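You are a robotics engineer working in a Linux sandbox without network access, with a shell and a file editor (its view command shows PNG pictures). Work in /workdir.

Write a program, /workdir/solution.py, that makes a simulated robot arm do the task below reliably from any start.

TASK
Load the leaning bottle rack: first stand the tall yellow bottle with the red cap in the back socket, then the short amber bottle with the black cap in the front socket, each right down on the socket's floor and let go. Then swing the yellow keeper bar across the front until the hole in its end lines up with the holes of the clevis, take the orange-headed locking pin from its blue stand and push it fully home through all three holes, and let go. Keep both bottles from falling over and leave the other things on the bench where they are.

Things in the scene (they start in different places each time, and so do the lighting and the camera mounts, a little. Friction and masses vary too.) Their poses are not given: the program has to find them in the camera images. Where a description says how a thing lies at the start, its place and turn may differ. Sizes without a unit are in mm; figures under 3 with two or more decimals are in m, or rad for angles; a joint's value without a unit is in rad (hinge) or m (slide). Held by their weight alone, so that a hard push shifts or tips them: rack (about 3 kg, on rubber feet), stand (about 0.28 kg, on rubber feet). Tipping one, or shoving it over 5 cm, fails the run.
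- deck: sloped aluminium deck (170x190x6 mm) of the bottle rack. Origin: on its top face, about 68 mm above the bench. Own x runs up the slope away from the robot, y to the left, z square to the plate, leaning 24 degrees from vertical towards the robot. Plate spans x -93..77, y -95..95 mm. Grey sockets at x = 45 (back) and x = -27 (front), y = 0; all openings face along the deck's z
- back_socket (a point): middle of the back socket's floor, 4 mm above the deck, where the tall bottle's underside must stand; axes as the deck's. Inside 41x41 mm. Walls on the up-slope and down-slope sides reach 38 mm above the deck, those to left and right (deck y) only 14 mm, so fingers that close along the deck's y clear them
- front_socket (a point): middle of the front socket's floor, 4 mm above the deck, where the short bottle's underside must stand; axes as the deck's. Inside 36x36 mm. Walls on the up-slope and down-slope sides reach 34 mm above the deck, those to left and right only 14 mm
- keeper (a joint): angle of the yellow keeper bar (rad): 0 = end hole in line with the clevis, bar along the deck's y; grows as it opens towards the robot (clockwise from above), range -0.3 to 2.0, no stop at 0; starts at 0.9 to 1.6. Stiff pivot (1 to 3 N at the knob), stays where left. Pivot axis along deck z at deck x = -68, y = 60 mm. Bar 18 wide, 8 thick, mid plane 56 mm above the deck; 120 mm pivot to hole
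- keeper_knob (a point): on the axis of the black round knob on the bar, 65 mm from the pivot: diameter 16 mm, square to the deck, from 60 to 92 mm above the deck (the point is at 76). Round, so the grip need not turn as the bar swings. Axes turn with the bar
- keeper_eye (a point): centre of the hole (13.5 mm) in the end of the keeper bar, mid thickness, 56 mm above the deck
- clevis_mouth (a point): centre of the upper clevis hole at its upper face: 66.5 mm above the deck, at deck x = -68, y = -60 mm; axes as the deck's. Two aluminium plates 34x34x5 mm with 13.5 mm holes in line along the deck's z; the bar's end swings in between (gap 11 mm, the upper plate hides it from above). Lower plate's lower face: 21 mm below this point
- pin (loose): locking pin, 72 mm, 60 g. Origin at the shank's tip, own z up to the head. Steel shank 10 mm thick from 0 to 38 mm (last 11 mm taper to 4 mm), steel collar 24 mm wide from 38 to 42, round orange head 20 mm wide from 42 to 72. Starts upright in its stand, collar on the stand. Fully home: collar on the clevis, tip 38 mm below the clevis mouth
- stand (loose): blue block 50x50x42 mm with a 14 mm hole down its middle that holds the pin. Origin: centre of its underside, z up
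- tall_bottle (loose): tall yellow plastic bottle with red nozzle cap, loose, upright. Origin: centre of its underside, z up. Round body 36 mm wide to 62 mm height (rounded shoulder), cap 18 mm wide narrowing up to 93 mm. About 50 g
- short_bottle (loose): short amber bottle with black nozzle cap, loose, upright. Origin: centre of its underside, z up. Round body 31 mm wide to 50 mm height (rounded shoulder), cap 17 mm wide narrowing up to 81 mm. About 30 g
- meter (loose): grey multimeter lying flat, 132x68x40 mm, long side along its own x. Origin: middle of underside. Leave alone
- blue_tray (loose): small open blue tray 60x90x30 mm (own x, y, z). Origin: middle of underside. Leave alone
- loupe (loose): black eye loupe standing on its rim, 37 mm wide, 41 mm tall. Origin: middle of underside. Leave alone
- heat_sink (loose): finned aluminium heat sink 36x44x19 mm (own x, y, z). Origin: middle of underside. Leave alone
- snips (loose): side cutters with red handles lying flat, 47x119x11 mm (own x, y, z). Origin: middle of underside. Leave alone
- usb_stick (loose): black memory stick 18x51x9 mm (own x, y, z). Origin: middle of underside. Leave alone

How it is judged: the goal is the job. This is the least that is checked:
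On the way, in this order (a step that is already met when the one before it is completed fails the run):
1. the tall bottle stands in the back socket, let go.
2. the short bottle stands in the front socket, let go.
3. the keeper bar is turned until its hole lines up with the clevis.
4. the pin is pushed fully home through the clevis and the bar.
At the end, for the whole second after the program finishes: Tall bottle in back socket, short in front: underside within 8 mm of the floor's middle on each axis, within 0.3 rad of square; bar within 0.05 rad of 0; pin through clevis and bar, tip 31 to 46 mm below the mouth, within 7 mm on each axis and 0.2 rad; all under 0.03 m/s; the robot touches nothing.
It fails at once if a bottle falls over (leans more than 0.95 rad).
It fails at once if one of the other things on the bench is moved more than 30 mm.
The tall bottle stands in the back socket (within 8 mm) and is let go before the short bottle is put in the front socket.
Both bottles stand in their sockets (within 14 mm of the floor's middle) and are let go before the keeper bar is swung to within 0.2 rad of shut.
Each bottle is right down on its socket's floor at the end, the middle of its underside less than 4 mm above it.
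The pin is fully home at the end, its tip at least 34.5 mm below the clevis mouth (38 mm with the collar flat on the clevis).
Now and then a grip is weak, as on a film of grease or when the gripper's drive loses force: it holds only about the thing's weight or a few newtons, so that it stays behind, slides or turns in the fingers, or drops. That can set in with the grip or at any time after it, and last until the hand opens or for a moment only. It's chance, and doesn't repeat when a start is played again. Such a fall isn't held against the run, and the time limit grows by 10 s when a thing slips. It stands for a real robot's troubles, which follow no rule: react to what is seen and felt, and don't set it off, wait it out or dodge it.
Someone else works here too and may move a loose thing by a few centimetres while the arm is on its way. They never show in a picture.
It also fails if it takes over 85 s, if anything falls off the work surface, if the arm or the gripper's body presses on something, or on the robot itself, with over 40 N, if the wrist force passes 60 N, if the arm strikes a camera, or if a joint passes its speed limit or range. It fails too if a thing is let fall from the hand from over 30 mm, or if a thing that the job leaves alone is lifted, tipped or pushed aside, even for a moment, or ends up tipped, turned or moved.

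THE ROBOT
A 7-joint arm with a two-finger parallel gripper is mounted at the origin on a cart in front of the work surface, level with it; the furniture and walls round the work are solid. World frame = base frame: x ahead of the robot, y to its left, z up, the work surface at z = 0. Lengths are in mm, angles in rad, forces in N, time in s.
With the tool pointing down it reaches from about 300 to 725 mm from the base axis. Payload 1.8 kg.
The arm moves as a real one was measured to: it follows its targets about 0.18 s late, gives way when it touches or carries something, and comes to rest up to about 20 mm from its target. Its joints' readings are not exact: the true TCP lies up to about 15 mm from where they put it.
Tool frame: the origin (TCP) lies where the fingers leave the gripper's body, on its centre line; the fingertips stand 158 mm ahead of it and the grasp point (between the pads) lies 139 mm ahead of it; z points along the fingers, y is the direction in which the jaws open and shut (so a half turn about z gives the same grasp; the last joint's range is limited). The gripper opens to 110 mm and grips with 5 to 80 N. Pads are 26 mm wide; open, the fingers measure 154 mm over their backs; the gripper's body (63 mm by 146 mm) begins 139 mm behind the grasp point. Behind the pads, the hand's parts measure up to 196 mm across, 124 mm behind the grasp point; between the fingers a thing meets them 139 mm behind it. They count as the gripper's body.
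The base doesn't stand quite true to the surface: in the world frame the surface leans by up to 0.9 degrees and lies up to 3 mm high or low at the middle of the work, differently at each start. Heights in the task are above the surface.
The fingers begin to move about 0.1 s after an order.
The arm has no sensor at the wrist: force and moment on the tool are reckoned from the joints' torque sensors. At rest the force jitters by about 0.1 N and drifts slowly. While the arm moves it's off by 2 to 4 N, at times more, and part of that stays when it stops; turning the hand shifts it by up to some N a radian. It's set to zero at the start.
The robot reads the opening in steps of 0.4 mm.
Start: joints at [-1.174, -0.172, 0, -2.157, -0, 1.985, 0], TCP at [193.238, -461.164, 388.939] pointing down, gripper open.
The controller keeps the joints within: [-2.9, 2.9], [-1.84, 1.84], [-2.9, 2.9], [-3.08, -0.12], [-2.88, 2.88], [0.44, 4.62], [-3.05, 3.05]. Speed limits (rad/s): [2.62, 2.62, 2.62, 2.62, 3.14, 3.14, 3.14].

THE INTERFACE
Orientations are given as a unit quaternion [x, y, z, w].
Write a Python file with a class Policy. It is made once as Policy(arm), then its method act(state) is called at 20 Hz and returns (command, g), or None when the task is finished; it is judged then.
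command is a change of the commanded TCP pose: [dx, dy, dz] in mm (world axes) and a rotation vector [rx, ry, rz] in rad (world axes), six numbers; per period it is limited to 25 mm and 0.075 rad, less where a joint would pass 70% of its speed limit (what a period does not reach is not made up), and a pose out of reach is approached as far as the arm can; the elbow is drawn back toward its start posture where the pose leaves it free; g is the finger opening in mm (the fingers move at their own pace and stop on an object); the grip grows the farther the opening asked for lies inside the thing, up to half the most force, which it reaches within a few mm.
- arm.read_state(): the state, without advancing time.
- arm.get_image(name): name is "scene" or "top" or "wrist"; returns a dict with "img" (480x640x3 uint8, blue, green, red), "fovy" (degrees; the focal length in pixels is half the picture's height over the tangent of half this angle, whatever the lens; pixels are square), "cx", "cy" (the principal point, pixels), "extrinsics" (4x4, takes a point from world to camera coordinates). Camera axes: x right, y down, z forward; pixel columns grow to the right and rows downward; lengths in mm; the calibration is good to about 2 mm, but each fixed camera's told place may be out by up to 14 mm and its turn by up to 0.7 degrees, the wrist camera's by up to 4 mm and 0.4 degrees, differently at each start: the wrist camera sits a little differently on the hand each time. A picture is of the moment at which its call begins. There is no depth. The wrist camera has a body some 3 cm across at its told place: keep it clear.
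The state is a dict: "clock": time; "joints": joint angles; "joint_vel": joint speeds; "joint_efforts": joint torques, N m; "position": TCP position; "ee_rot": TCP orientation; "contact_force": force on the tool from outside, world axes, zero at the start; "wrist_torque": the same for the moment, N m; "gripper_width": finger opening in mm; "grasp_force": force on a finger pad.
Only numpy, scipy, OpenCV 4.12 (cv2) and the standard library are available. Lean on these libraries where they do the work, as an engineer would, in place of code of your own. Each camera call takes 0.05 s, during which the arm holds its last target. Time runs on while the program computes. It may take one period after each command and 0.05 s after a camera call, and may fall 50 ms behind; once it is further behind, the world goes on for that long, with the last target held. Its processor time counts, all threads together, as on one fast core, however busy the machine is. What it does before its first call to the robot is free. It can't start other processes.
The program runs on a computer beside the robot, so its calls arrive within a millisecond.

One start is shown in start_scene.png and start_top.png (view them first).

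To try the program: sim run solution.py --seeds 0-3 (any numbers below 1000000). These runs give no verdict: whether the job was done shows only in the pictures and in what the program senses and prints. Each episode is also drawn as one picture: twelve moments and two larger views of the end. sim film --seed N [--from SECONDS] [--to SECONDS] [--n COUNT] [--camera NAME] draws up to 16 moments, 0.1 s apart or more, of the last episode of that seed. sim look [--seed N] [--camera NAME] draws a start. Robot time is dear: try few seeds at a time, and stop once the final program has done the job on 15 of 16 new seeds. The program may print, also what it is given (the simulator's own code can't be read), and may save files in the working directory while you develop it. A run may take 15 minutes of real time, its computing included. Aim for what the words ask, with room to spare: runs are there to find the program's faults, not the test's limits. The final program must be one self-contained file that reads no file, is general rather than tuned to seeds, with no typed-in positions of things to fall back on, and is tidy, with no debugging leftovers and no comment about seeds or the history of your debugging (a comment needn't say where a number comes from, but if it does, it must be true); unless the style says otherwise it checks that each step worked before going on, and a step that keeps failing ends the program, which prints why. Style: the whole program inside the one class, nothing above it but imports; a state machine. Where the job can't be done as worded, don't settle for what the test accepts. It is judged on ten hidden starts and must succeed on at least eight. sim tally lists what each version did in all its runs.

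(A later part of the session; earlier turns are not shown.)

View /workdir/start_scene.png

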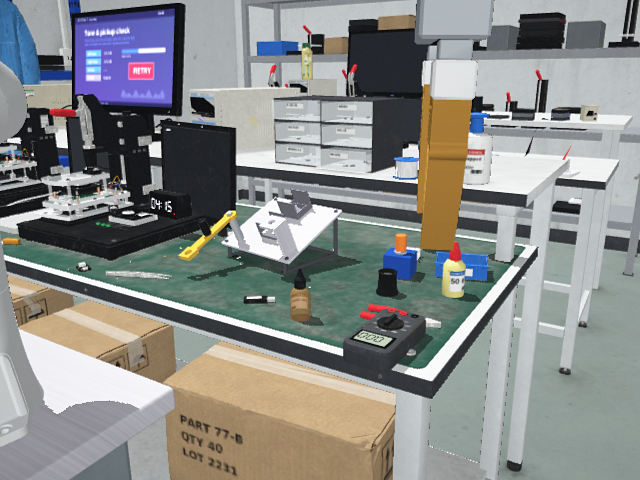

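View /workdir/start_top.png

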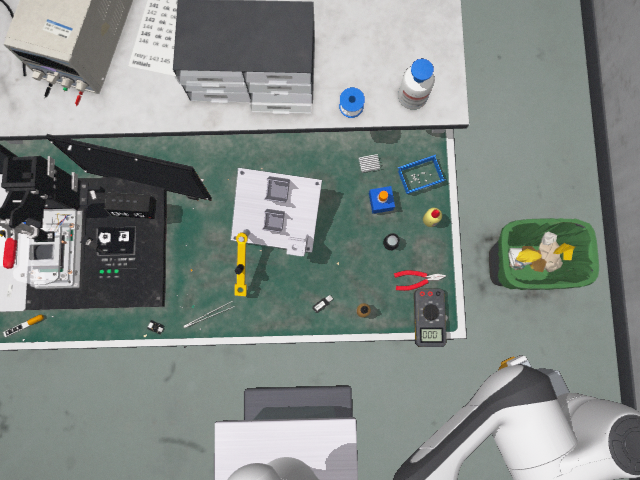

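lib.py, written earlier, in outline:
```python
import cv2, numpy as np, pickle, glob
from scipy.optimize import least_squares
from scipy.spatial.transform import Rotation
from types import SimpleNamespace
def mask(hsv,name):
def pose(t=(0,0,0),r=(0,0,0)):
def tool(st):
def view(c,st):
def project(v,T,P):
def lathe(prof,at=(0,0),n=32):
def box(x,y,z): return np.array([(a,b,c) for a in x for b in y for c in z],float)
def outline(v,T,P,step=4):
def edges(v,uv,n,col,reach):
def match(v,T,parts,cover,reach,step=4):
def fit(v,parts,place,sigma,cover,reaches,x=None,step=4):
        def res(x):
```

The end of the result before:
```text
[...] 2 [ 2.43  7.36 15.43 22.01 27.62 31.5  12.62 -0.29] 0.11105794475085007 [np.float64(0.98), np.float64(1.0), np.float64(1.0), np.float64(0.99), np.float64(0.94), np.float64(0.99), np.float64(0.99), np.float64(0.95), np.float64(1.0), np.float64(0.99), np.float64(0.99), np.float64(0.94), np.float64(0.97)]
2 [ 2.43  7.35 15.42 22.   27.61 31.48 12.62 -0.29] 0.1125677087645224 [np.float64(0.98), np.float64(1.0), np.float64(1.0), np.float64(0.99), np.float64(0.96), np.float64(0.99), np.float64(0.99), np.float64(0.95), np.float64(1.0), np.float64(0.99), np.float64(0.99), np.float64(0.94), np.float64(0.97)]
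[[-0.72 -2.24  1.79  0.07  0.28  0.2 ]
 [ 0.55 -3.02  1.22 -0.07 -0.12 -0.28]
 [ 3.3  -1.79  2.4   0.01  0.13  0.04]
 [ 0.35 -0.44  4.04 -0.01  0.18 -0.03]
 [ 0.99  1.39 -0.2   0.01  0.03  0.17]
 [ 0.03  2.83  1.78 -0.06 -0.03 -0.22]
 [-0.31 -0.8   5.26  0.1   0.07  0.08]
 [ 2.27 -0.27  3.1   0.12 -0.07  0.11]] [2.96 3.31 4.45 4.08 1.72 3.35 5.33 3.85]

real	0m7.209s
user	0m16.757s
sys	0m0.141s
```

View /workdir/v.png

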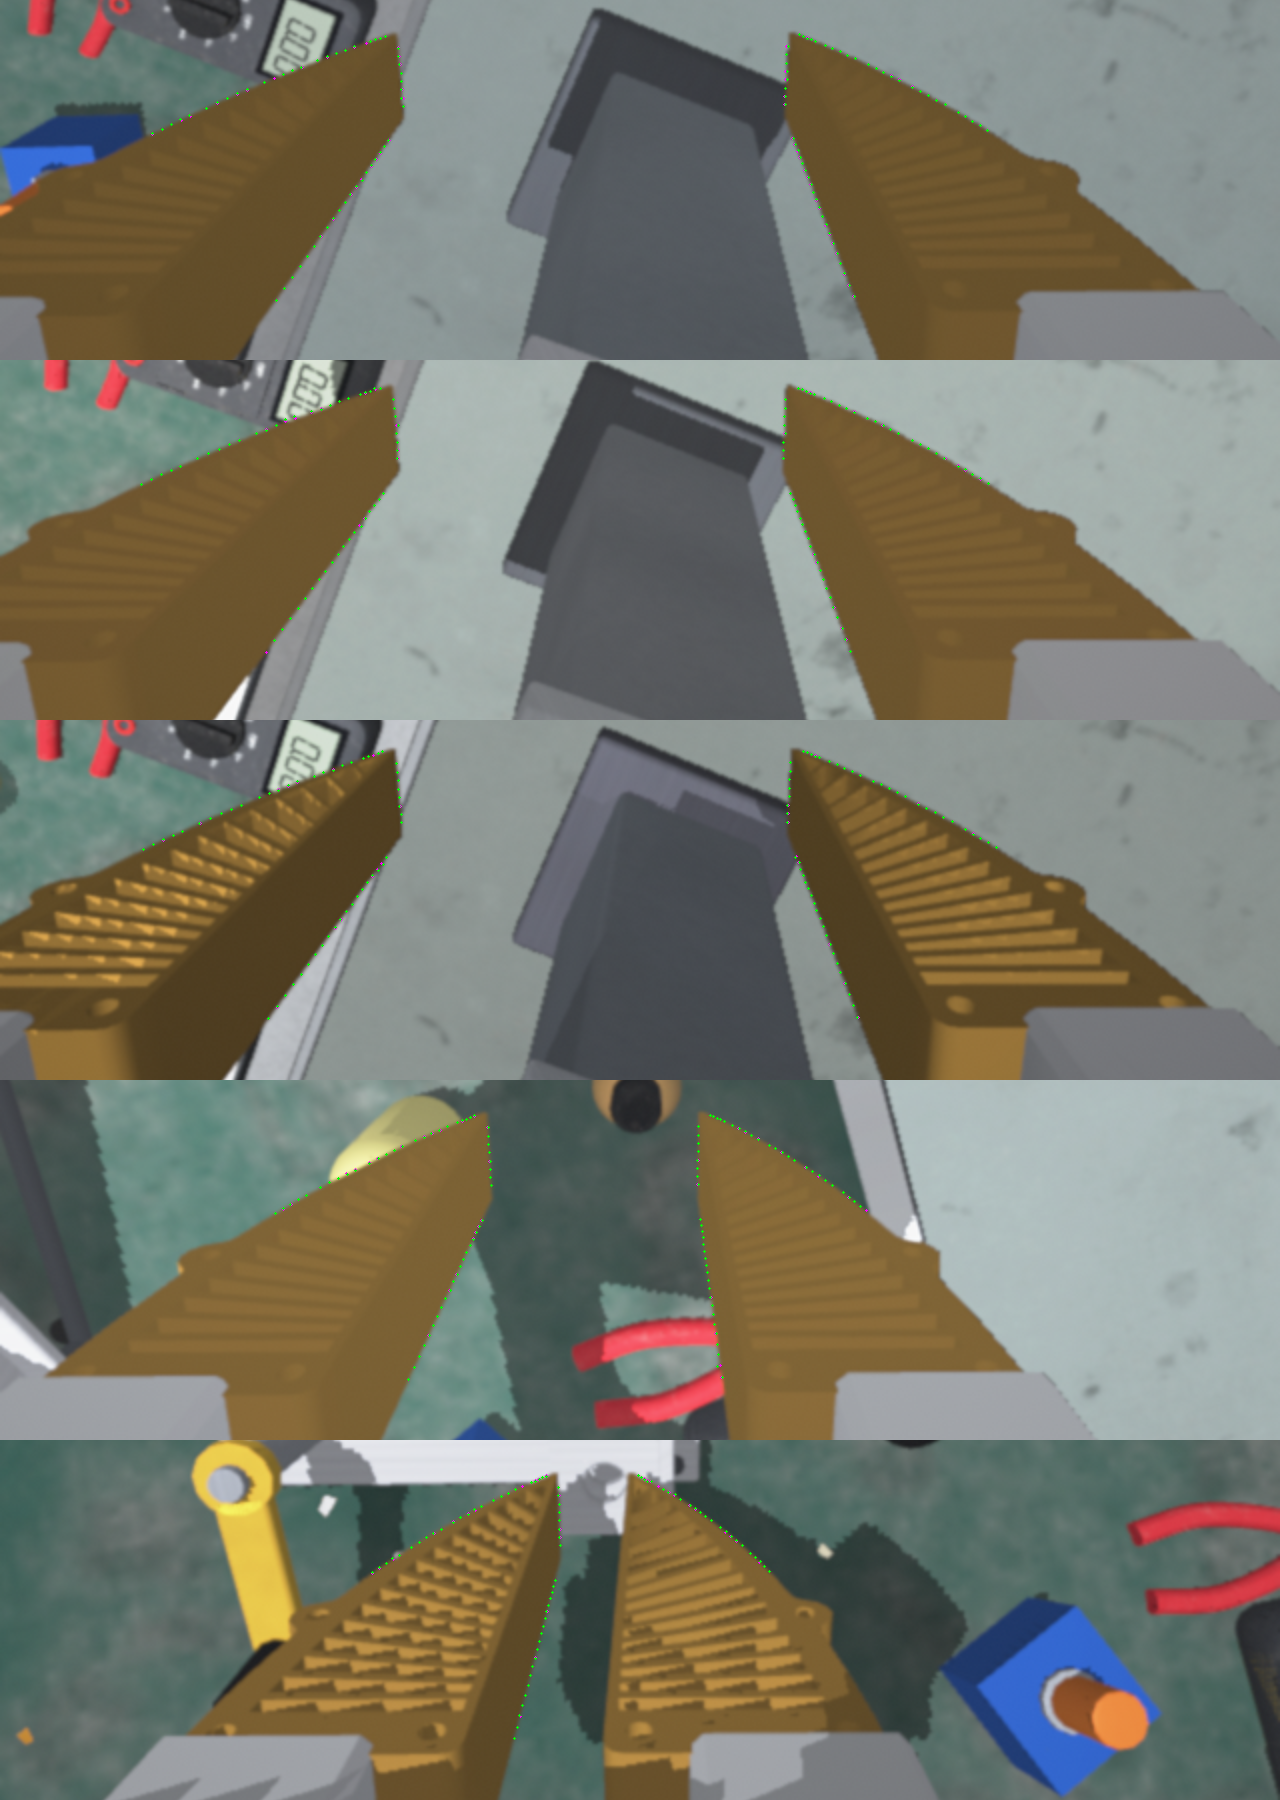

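```bash
cd /workdir; cat >> lib.py <<'E'
def fingers(w):
    prof=[(2.1,158),(7.1,150),(15.1,135),(21.7,120),(27.3,105),(31.2,92),(38,80),(38,20)]
    return [np.array([(x,s*(w/2+t),z) for x in(-12.6,12.6) for t,z in prof+[(-.3,158),(-.3,20)]]) for s in(-1,1)]
def handcover(v):
    m=np.zeros((480,640),np.uint8);m[385:]=1
    for P in fingers(v.w):
        poly=np.round(outline(v,v.T,P)[2]).astype(np.int32);cv2.fillConvexPoly(m,poly,1);cv2.polylines(m,[poly],True,1,7)
    return m
def load1():
    log,pics=pickle.load(open('d/p1.pkl','rb'));V=[]
    for n,st,c in pics:
        v=view(c,st);v.E=np.linalg.inv(pose([-.72,-2.24,1.79],np.radians([.07,.28,.2])))@v.E;V.append(v)
    return V
def keeper(a):
    T=pose([-68,60,0],[0,0,-a]);f=lambda P:P@T[:3,:3].T+T[:3,3]
    return [(f(lathe([(8,60),(8,92)],(0,-65))),'black'),(f(lathe([(13,52),(13,62)])),'bar'),(f(box((-12,12),(-132,-108),(52,60))),'bar'),(f(box((-9,9),(-110,0),(52,60))),'bar')]
def rack(a):
    P=keeper(a)+[(lathe([(8,0),(8,52)],(-68,60)),None),(box((-85,-51),(-83,-43),(0,66.5)),None)]
    for x,h,H in((45,20.5,38),(-27,18,34)):
        P+=[(box((x+s*h,x+s*(h+3)),(-h-3,h+3),(0,H)),'grey') for s in(1,-1)]+[(box((x-h-3,x+h+3),(-h-3,h+3),(0,14)),'grey')]
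    P+=[(lathe([(4.3,0),(4.3,2)],(x,y)),'grey') for x in(-84,68) for y in(-86,86)]
    return P+[(box((-93,77),(-95,95),(-6,0)),'white')]
E
cat > rk.py <<'E'
from lib import *
import time
V=load1();T0=pose([654,-6,68],[0,0,-.19])@pose(r=[0,-np.radians(24),0]);ims=[]
for v in V[4:]:
    t=time.time()
    x,q,M,e=fit(v,rack(1.4)[-1:],lambda x:T0@pose(x[:3],x[3:]),[30,30,15,.02,.02,.1],handcover(v),(30,10,4,2),step=8)
    T=T0@pose(x[:3],x[3:]);print(T[:3,3],np.degrees(x[3:]),q,len(M),time.time()-t)
    ims.append(draw(v,T,rack(1.42),M,3,[(170,120,290,340),(165,150,290,340),(70,20,290,340),(230,0,290,340)][len(ims)]))
cv2.imwrite('v.png',np.vstack([np.hstack(ims[:2]),np.hstack(ims[2:])]))
E
python3 rk.py
```

View /workdir/v.png

```text
[649.25 -11.7   74.91] [-0.04 -0.58 -0.43] 0.8378378378378378 62 0.008385181427001953
[647.76 -10.79  74.01] [-0.01 -0.3  -0.37] 0.9016393442622951 55 0.011232614517211914
[648.35  -9.    74.15] [ 0.25 -0.55 -0.31] 0.8 92 0.00929403305053711
[649.05  -6.89  75.12] [ 0.12 -0.46 -0.44] 0.7195121951219512 59 0.00847625732421875
Traceback (most recent call last):
  File "/workdir/rk.py", line 9, in <module>
    cv2.imwrite('v.png',np.vstack([np.hstack(ims[:2]),np.hstack(ims[2:])]))
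                                   ~~~~~~~~~^^^^^^^^^
ValueError: all the input array dimensions except for the concatenation axis must match exactly, but along dimension 0, the array at index 0 has size 1020 and the array at index 1 has size 990
```

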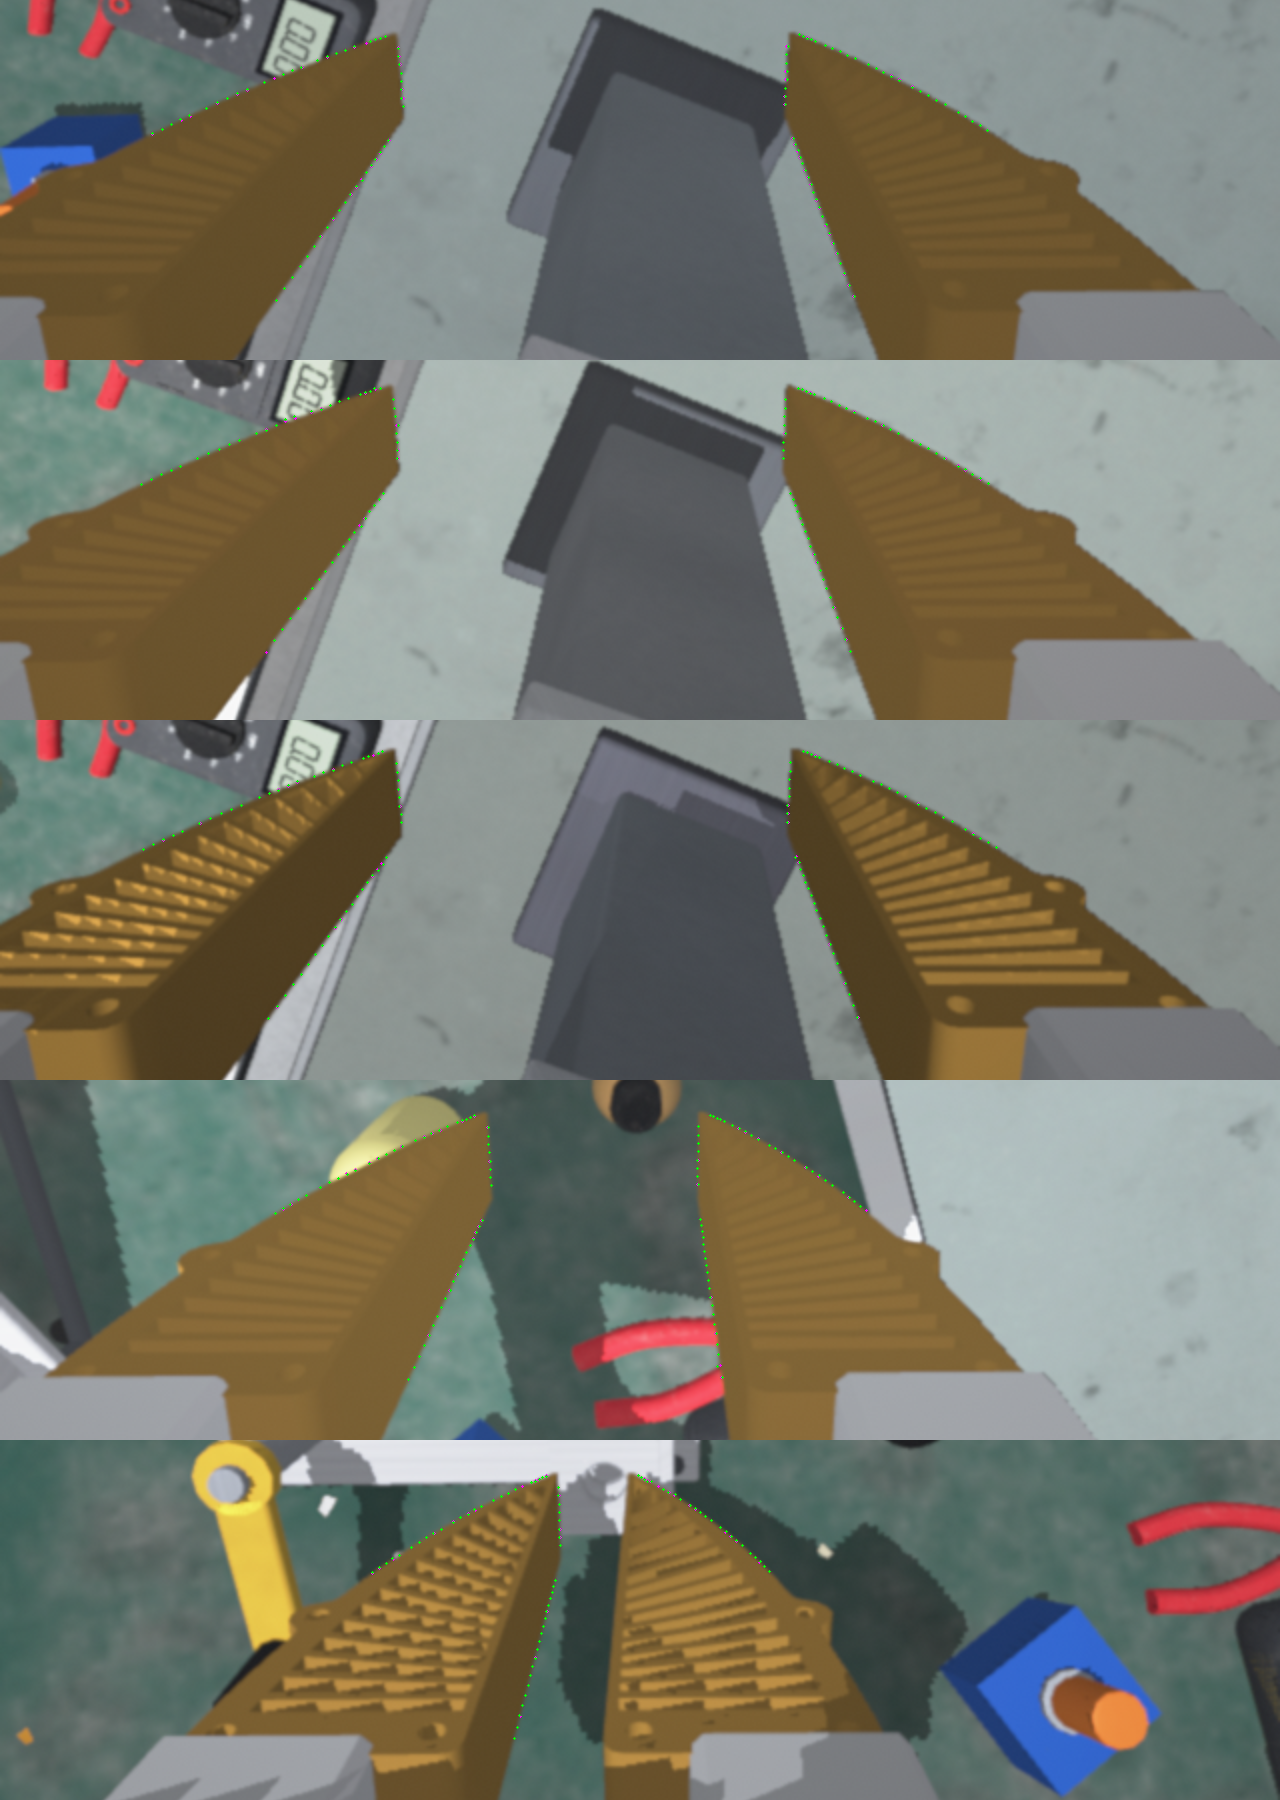

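```bash
cd /workdir; sed -i 's/(165,150,290,340)/(165,140,290,340)/' rk.py; python3 rk.py
```

View /workdir/v.png

```text
[649.25 -11.7   74.91] [-0.04 -0.58 -0.43] 0.8378378378378378 62 0.008222103118896484
[647.76 -10.79  74.01] [-0.01 -0.3  -0.37] 0.9016393442622951 55 0.008713483810424805
[648.35  -9.    74.15] [ 0.25 -0.55 -0.31] 0.8 92 0.009752988815307617
[649.05  -6.89  75.12] [ 0.12 -0.46 -0.44] 0.7195121951219512 59 0.008532524108886719
```

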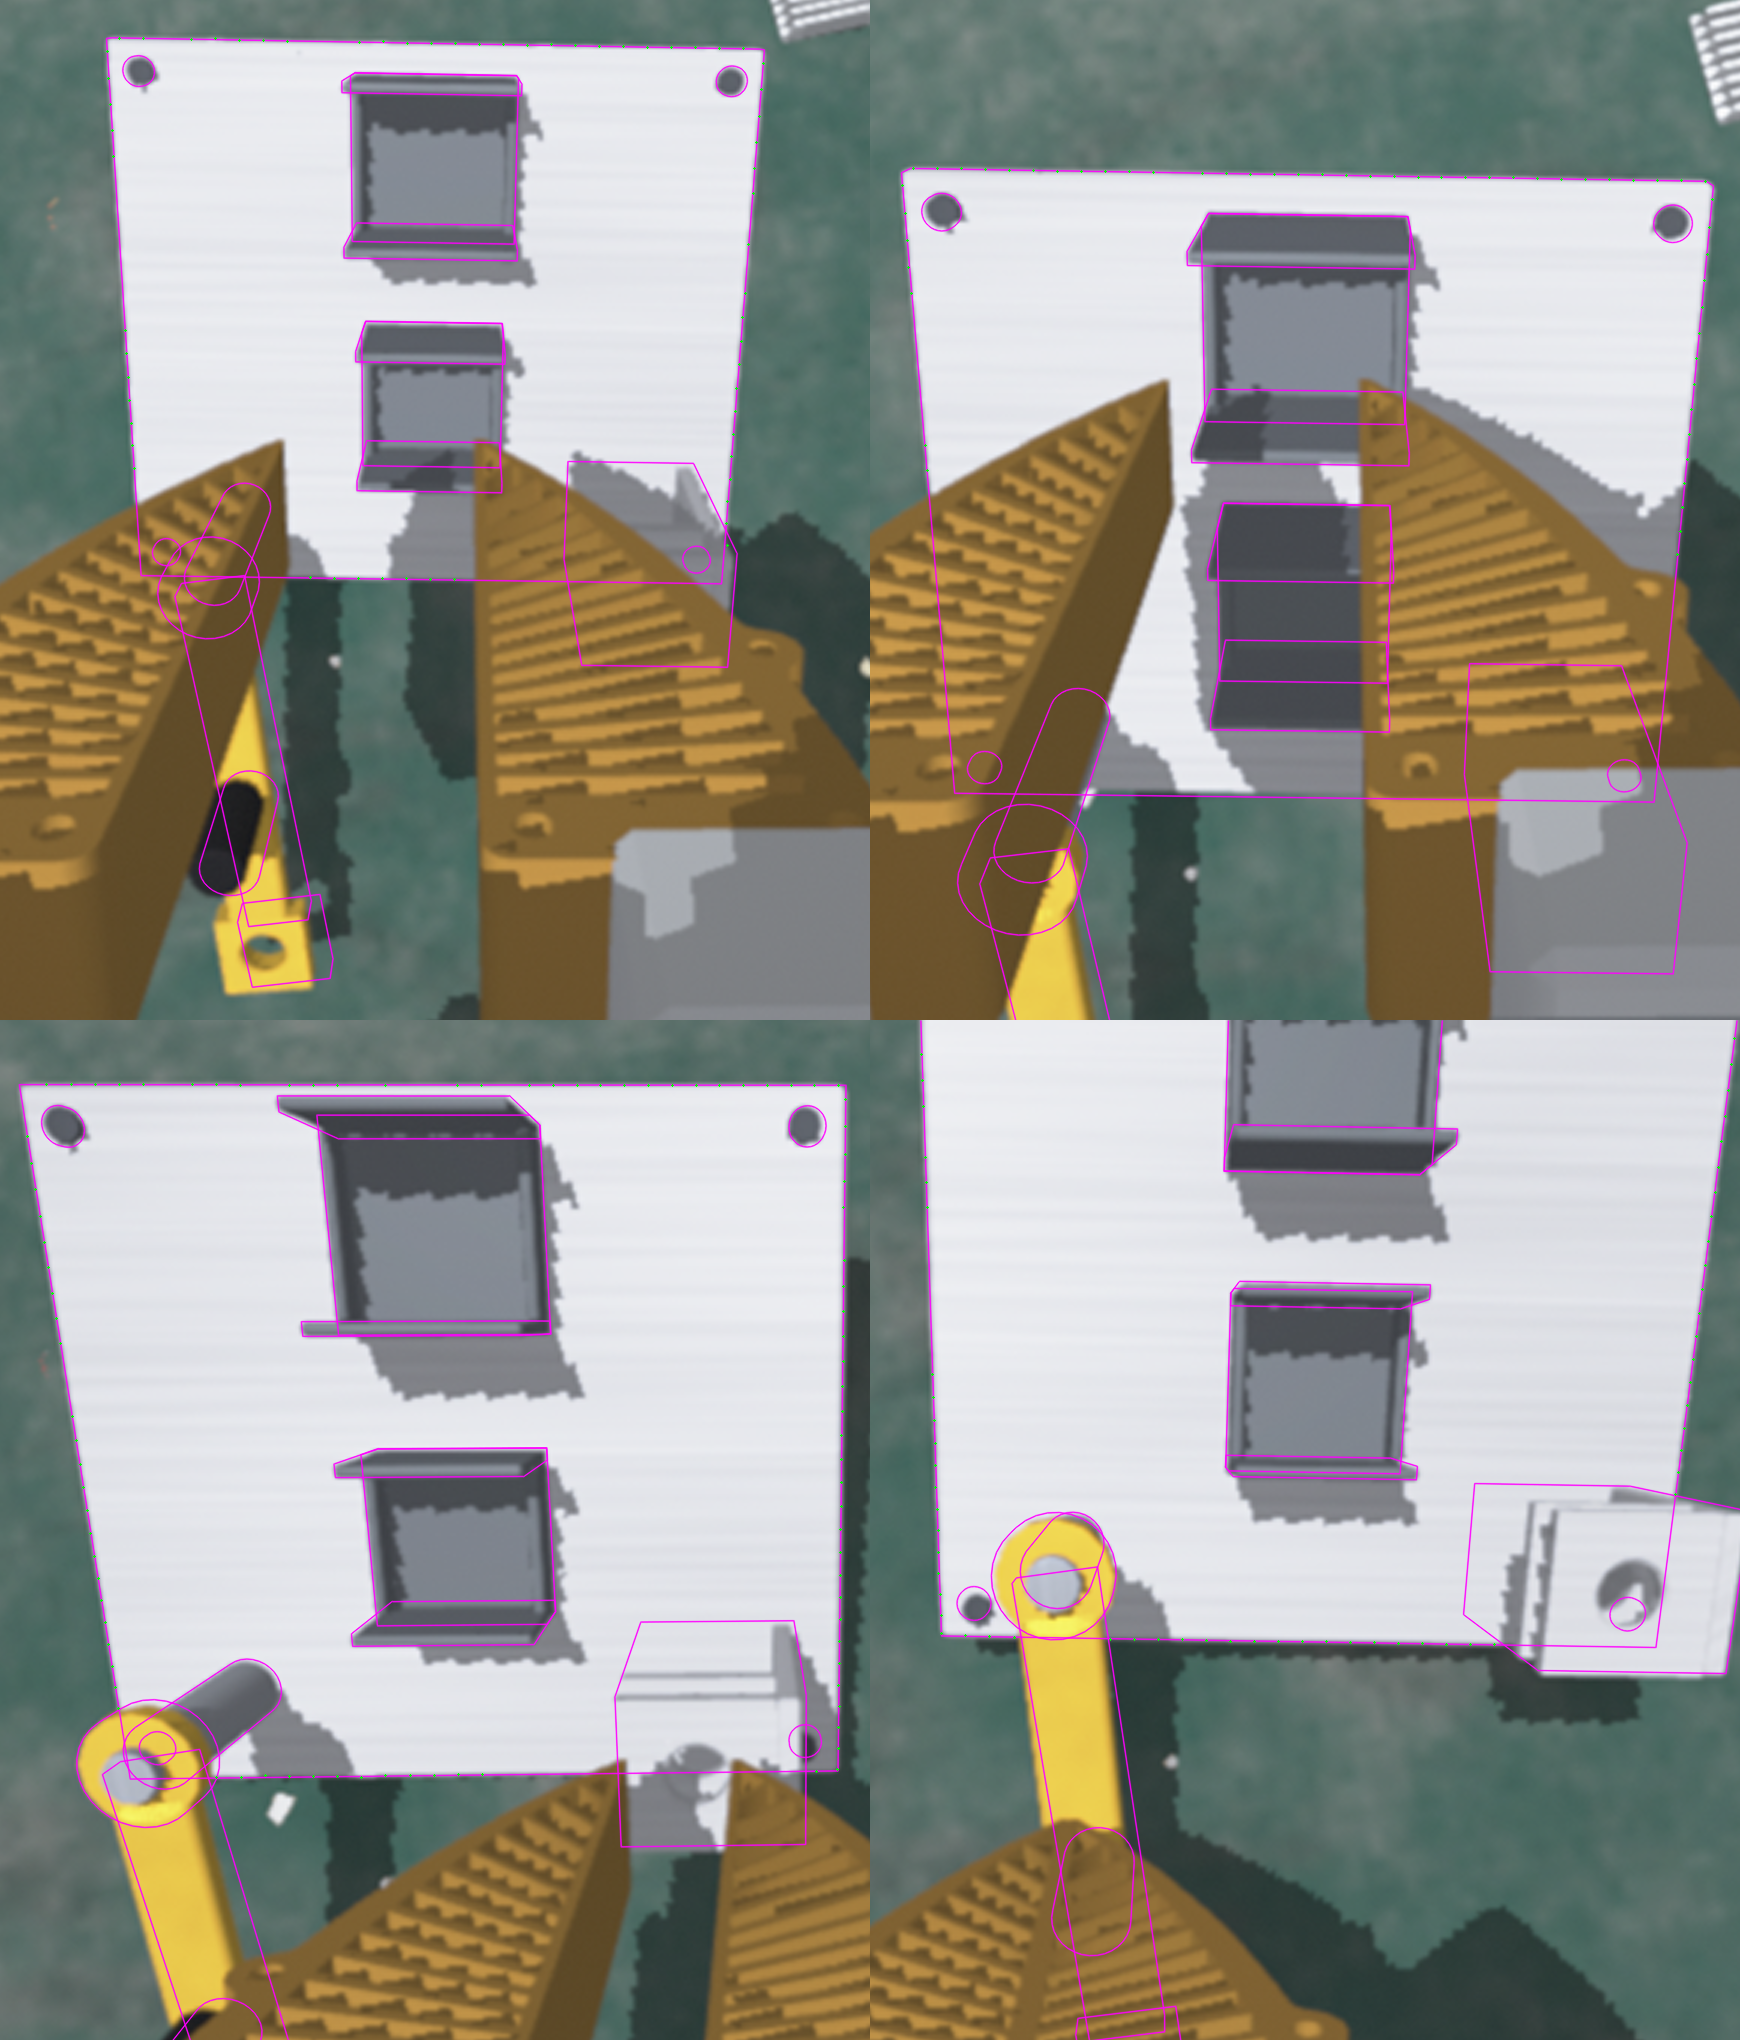

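```bash
cd /workdir; cat > bt.py <<'E'
from lib import *
V=load1()
def tall(g): return [(lathe([(9,62),(g[0],g[1]),(g[2],93)]),'red'),(lathe([(18-g[3],0),(18,g[3]),(18,g[4]),(g[5],57),(g[6],60),(9,62)]),'lemon')]
def short(g): return [(lathe([(8.5,50),(g[0],g[1]),(g[2],81)]),'black'),(lathe([(15.5-g[3],0),(15.5,g[3]),(15.5,g[4]),(g[5],45),(g[6],48),(8.5,50)]),'amber')]
def pin(g): return [(lathe([(g[0],42),(g[0],72)]),'orange'),(lathe([(g[1],38),(g[1],42)]),'steel')]
rows=[]
for mk,g0,p0,vs in((tall,[9,74,3,2,52,16.5,13.5],[595,-240,6],(0,1,4,5,6)),(short,[8.5,62,2,2,41,14.5,12],[598,-330,6],(0,1,2,6,7)),(pin,[10,12],[437,-200,10],(0,1,3,4,6))):
    g=np.array(g0,float);X={}
    for it in range(4):
        for i in vs:
            v=V[i]
            if i not in X:
                best=None
                for dx in(-8,0,8):
                  for dy in(-8,0,8):
                    r=fit(v,mk(g),lambda x:pose(p0+x[:3],[x[3],x[4],0]),[20,20,4,.012,.012],handcover(v),(10,5,2),x=np.array([dx,dy,0,0,0.]),step=2)
                    if best is None or r[1]>best[1]: best=r
                X[i]=best[0]
            X[i],q,M,e=fit(v,mk(g),lambda x:pose(p0+x[:3],[x[3],x[4],0]),[20,20,4,.012,.012],handcover(v),(3,2),x=X[i],step=2)
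            if it==3: print(i,p0+X[i][:3],np.degrees(X[i][3:]),round(q,2),np.median(e).round(2))
        def cost(g):
            c=0
            for i in vs:
                v=V[i];T=pose(p0+X[i][:3],[*X[i][3:],0]);M,t=match(v,T,mk(g),handcover(v),2,2)
                e=((project(v,T,M[:,:3])-M[:,5:])*M[:,3:5]).sum(1);c+=np.log1p((e/.5)**2).mean()
            return c
        for k in range(len(g)):
            st=1 if g[k]>30 else .25
            c=[(cost(g+np.eye(len(g))[k]*d),d) for d in st*np.arange(-3,4)];g[k]+=min(c)[1]
    print(g)
    row=[]
    for i in vs:
        v=V[i];T=pose(p0+X[i][:3],[*X[i][3:],0]);c=np.clip(project(v,T,np.array([0,0,50.])).astype(int)-45,0,[550,390])
        row.append(draw(v,T,mk(g),None,4,(*c,90,90)))
    rows.append(np.hstack(row))
cv2.imwrite('v.png',np.vstack(rows))
E
python3 bt.py
```

View /workdir/v.png

```text
0 [ 595.18 -249.59    4.84] [-0.79 -0.38] 0.97 -0.0
1 [ 595.19 -248.57    4.93] [-0.86 -0.46] 0.99 -0.01
4 [ 600.19 -245.98    3.67] [ 0.42 -0.66] 0.87 0.02
5 [ 599.29 -244.82    3.85] [ 0.45 -0.71] 0.87 0.04
6 [ 600.18 -242.6     3.54] [ 0.59 -0.47] 0.88 -0.0
[ 8.75 74.    2.5   1.5  52.   15.25 12.5 ]
0 [ 598.59 -342.58    9.24] [-0.79 -0.09] 0.63 -0.08
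1 [ 599.04 -341.36   10.05] [-1.05  0.01] 0.58 -0.09
2 [ 597.27 -341.46   10.94] [-0.36  0.31] 0.52 -0.12
6 [ 604.4  -336.93    5.7 ] [-0.73 -0.48] 0.81 -0.08
7 [ 598. -330.    6.] [0. 0.] 0.0 nan
[ 5.5 50.  -1.  -1.  29.  11.5  9. ]
0 [ 437. -200.   10.] [0. 0.] 0.0 nan
1 [ 437. -200.   10.] [0. 0.] 0.0 nan
3 [ 436.6  -210.03   16.37] [-0.67 -0.33] 0.48 -0.27
4 [ 437. -200.   10.] [0. 0.] 0.0 nan
6 [ 438.37 -205.08   11.01] [-0.04 -0.04] 0.82 -0.03
[7. 9.]
/workdir/bt.py:25: RuntimeWarning: Mean of empty slice.
  e=((project(v,T,M[:,:3])-M[:,5:])*M[:,3:5]).sum(1);c+=np.log1p((e/.5)**2).mean()
numpy/_core/_methods.py:144: RuntimeWarning: invalid value encountered in scalar divide
  ret = ret.dtype.type(ret / rcount)
numpy/_core/fromnumeric.py:3860: RuntimeWarning: Mean of empty slice.
  return _methods._mean(a, axis=axis, dtype=dtype,
```

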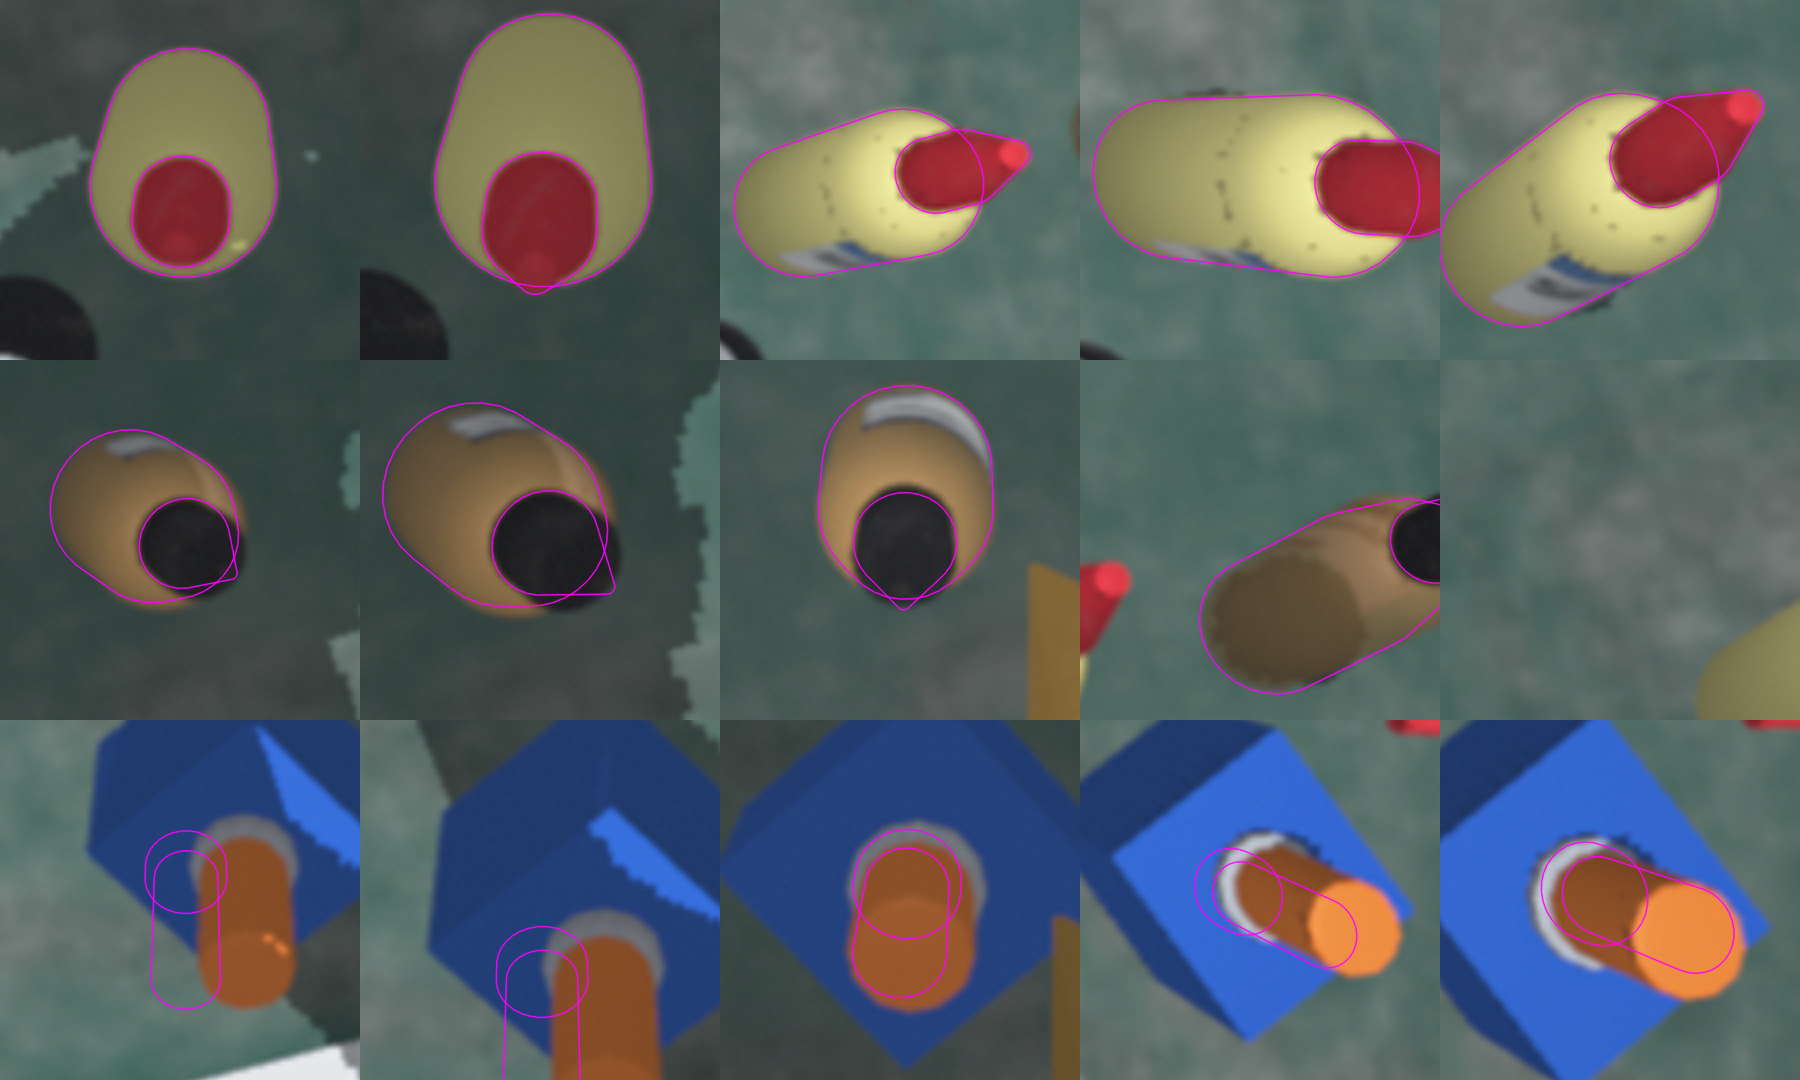

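```bash
cd /workdir; sed -i 's/(0,1,2,6,7)/(0,1,2,6,2)/; s/(0,1,3,4,6)/(3,4,6,3,3)/; s/\[598,-330,6\]/[598,-340,6]/; s/\[437,-200,10\]/[437,-208,10]/' bt.py; python3 bt.py
```

View /workdir/v.png

```text
0 [ 595.18 -249.59    4.84] [-0.79 -0.38] 0.97 -0.0
1 [ 595.19 -248.57    4.93] [-0.86 -0.46] 0.99 -0.01
4 [ 600.19 -245.98    3.67] [ 0.42 -0.66] 0.87 0.02
5 [ 599.29 -244.82    3.85] [ 0.45 -0.71] 0.87 0.04
6 [ 600.18 -242.6     3.54] [ 0.59 -0.47] 0.88 -0.0
[ 8.75 74.    2.5   1.5  52.   15.25 12.5 ]
0 [ 597.78 -343.1     2.07] [-0.27 -0.55] 0.91 0.06
1 [ 598.13 -341.81    3.62] [-0.3  -0.55] 0.9 0.05
2 [ 596.6  -341.21    2.44] [-0.39 -0.02] 0.79 0.04
6 [ 604.04 -335.35    5.73] [ 0.34 -0.6 ] 0.92 0.03
2 [ 596.62 -341.21    2.5 ] [-0.4  -0.02] 0.79 0.06
[ 8.5  63.    0.75  1.75 39.   13.   10.5 ]
3 [ 436.63 -210.05   16.46] [-0.68 -0.34] 0.48 -0.27
4 [ 437. -208.   10.] [0. 0.] 0.0 nan
6 [ 438.34 -205.15   10.9 ] [-0.04 -0.05] 0.82 -0.05
3 [ 436.23 -209.88   15.23] [-0.69 -0.24] 0.5 -0.19
3 [ 436.16 -209.82   15.04] [-0.67 -0.24] 0.49 -0.16
[7. 9.]
/workdir/bt.py:25: RuntimeWarning: Mean of empty slice.
  e=((project(v,T,M[:,:3])-M[:,5:])*M[:,3:5]).sum(1);c+=np.log1p((e/.5)**2).mean()
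numpy/_core/_methods.py:144: RuntimeWarning: invalid value encountered in scalar divide
  ret = ret.dtype.type(ret / rcount)
numpy/_core/fromnumeric.py:3860: RuntimeWarning: Mean of empty slice.
  return _methods._mean(a, axis=axis, dtype=dtype,
```

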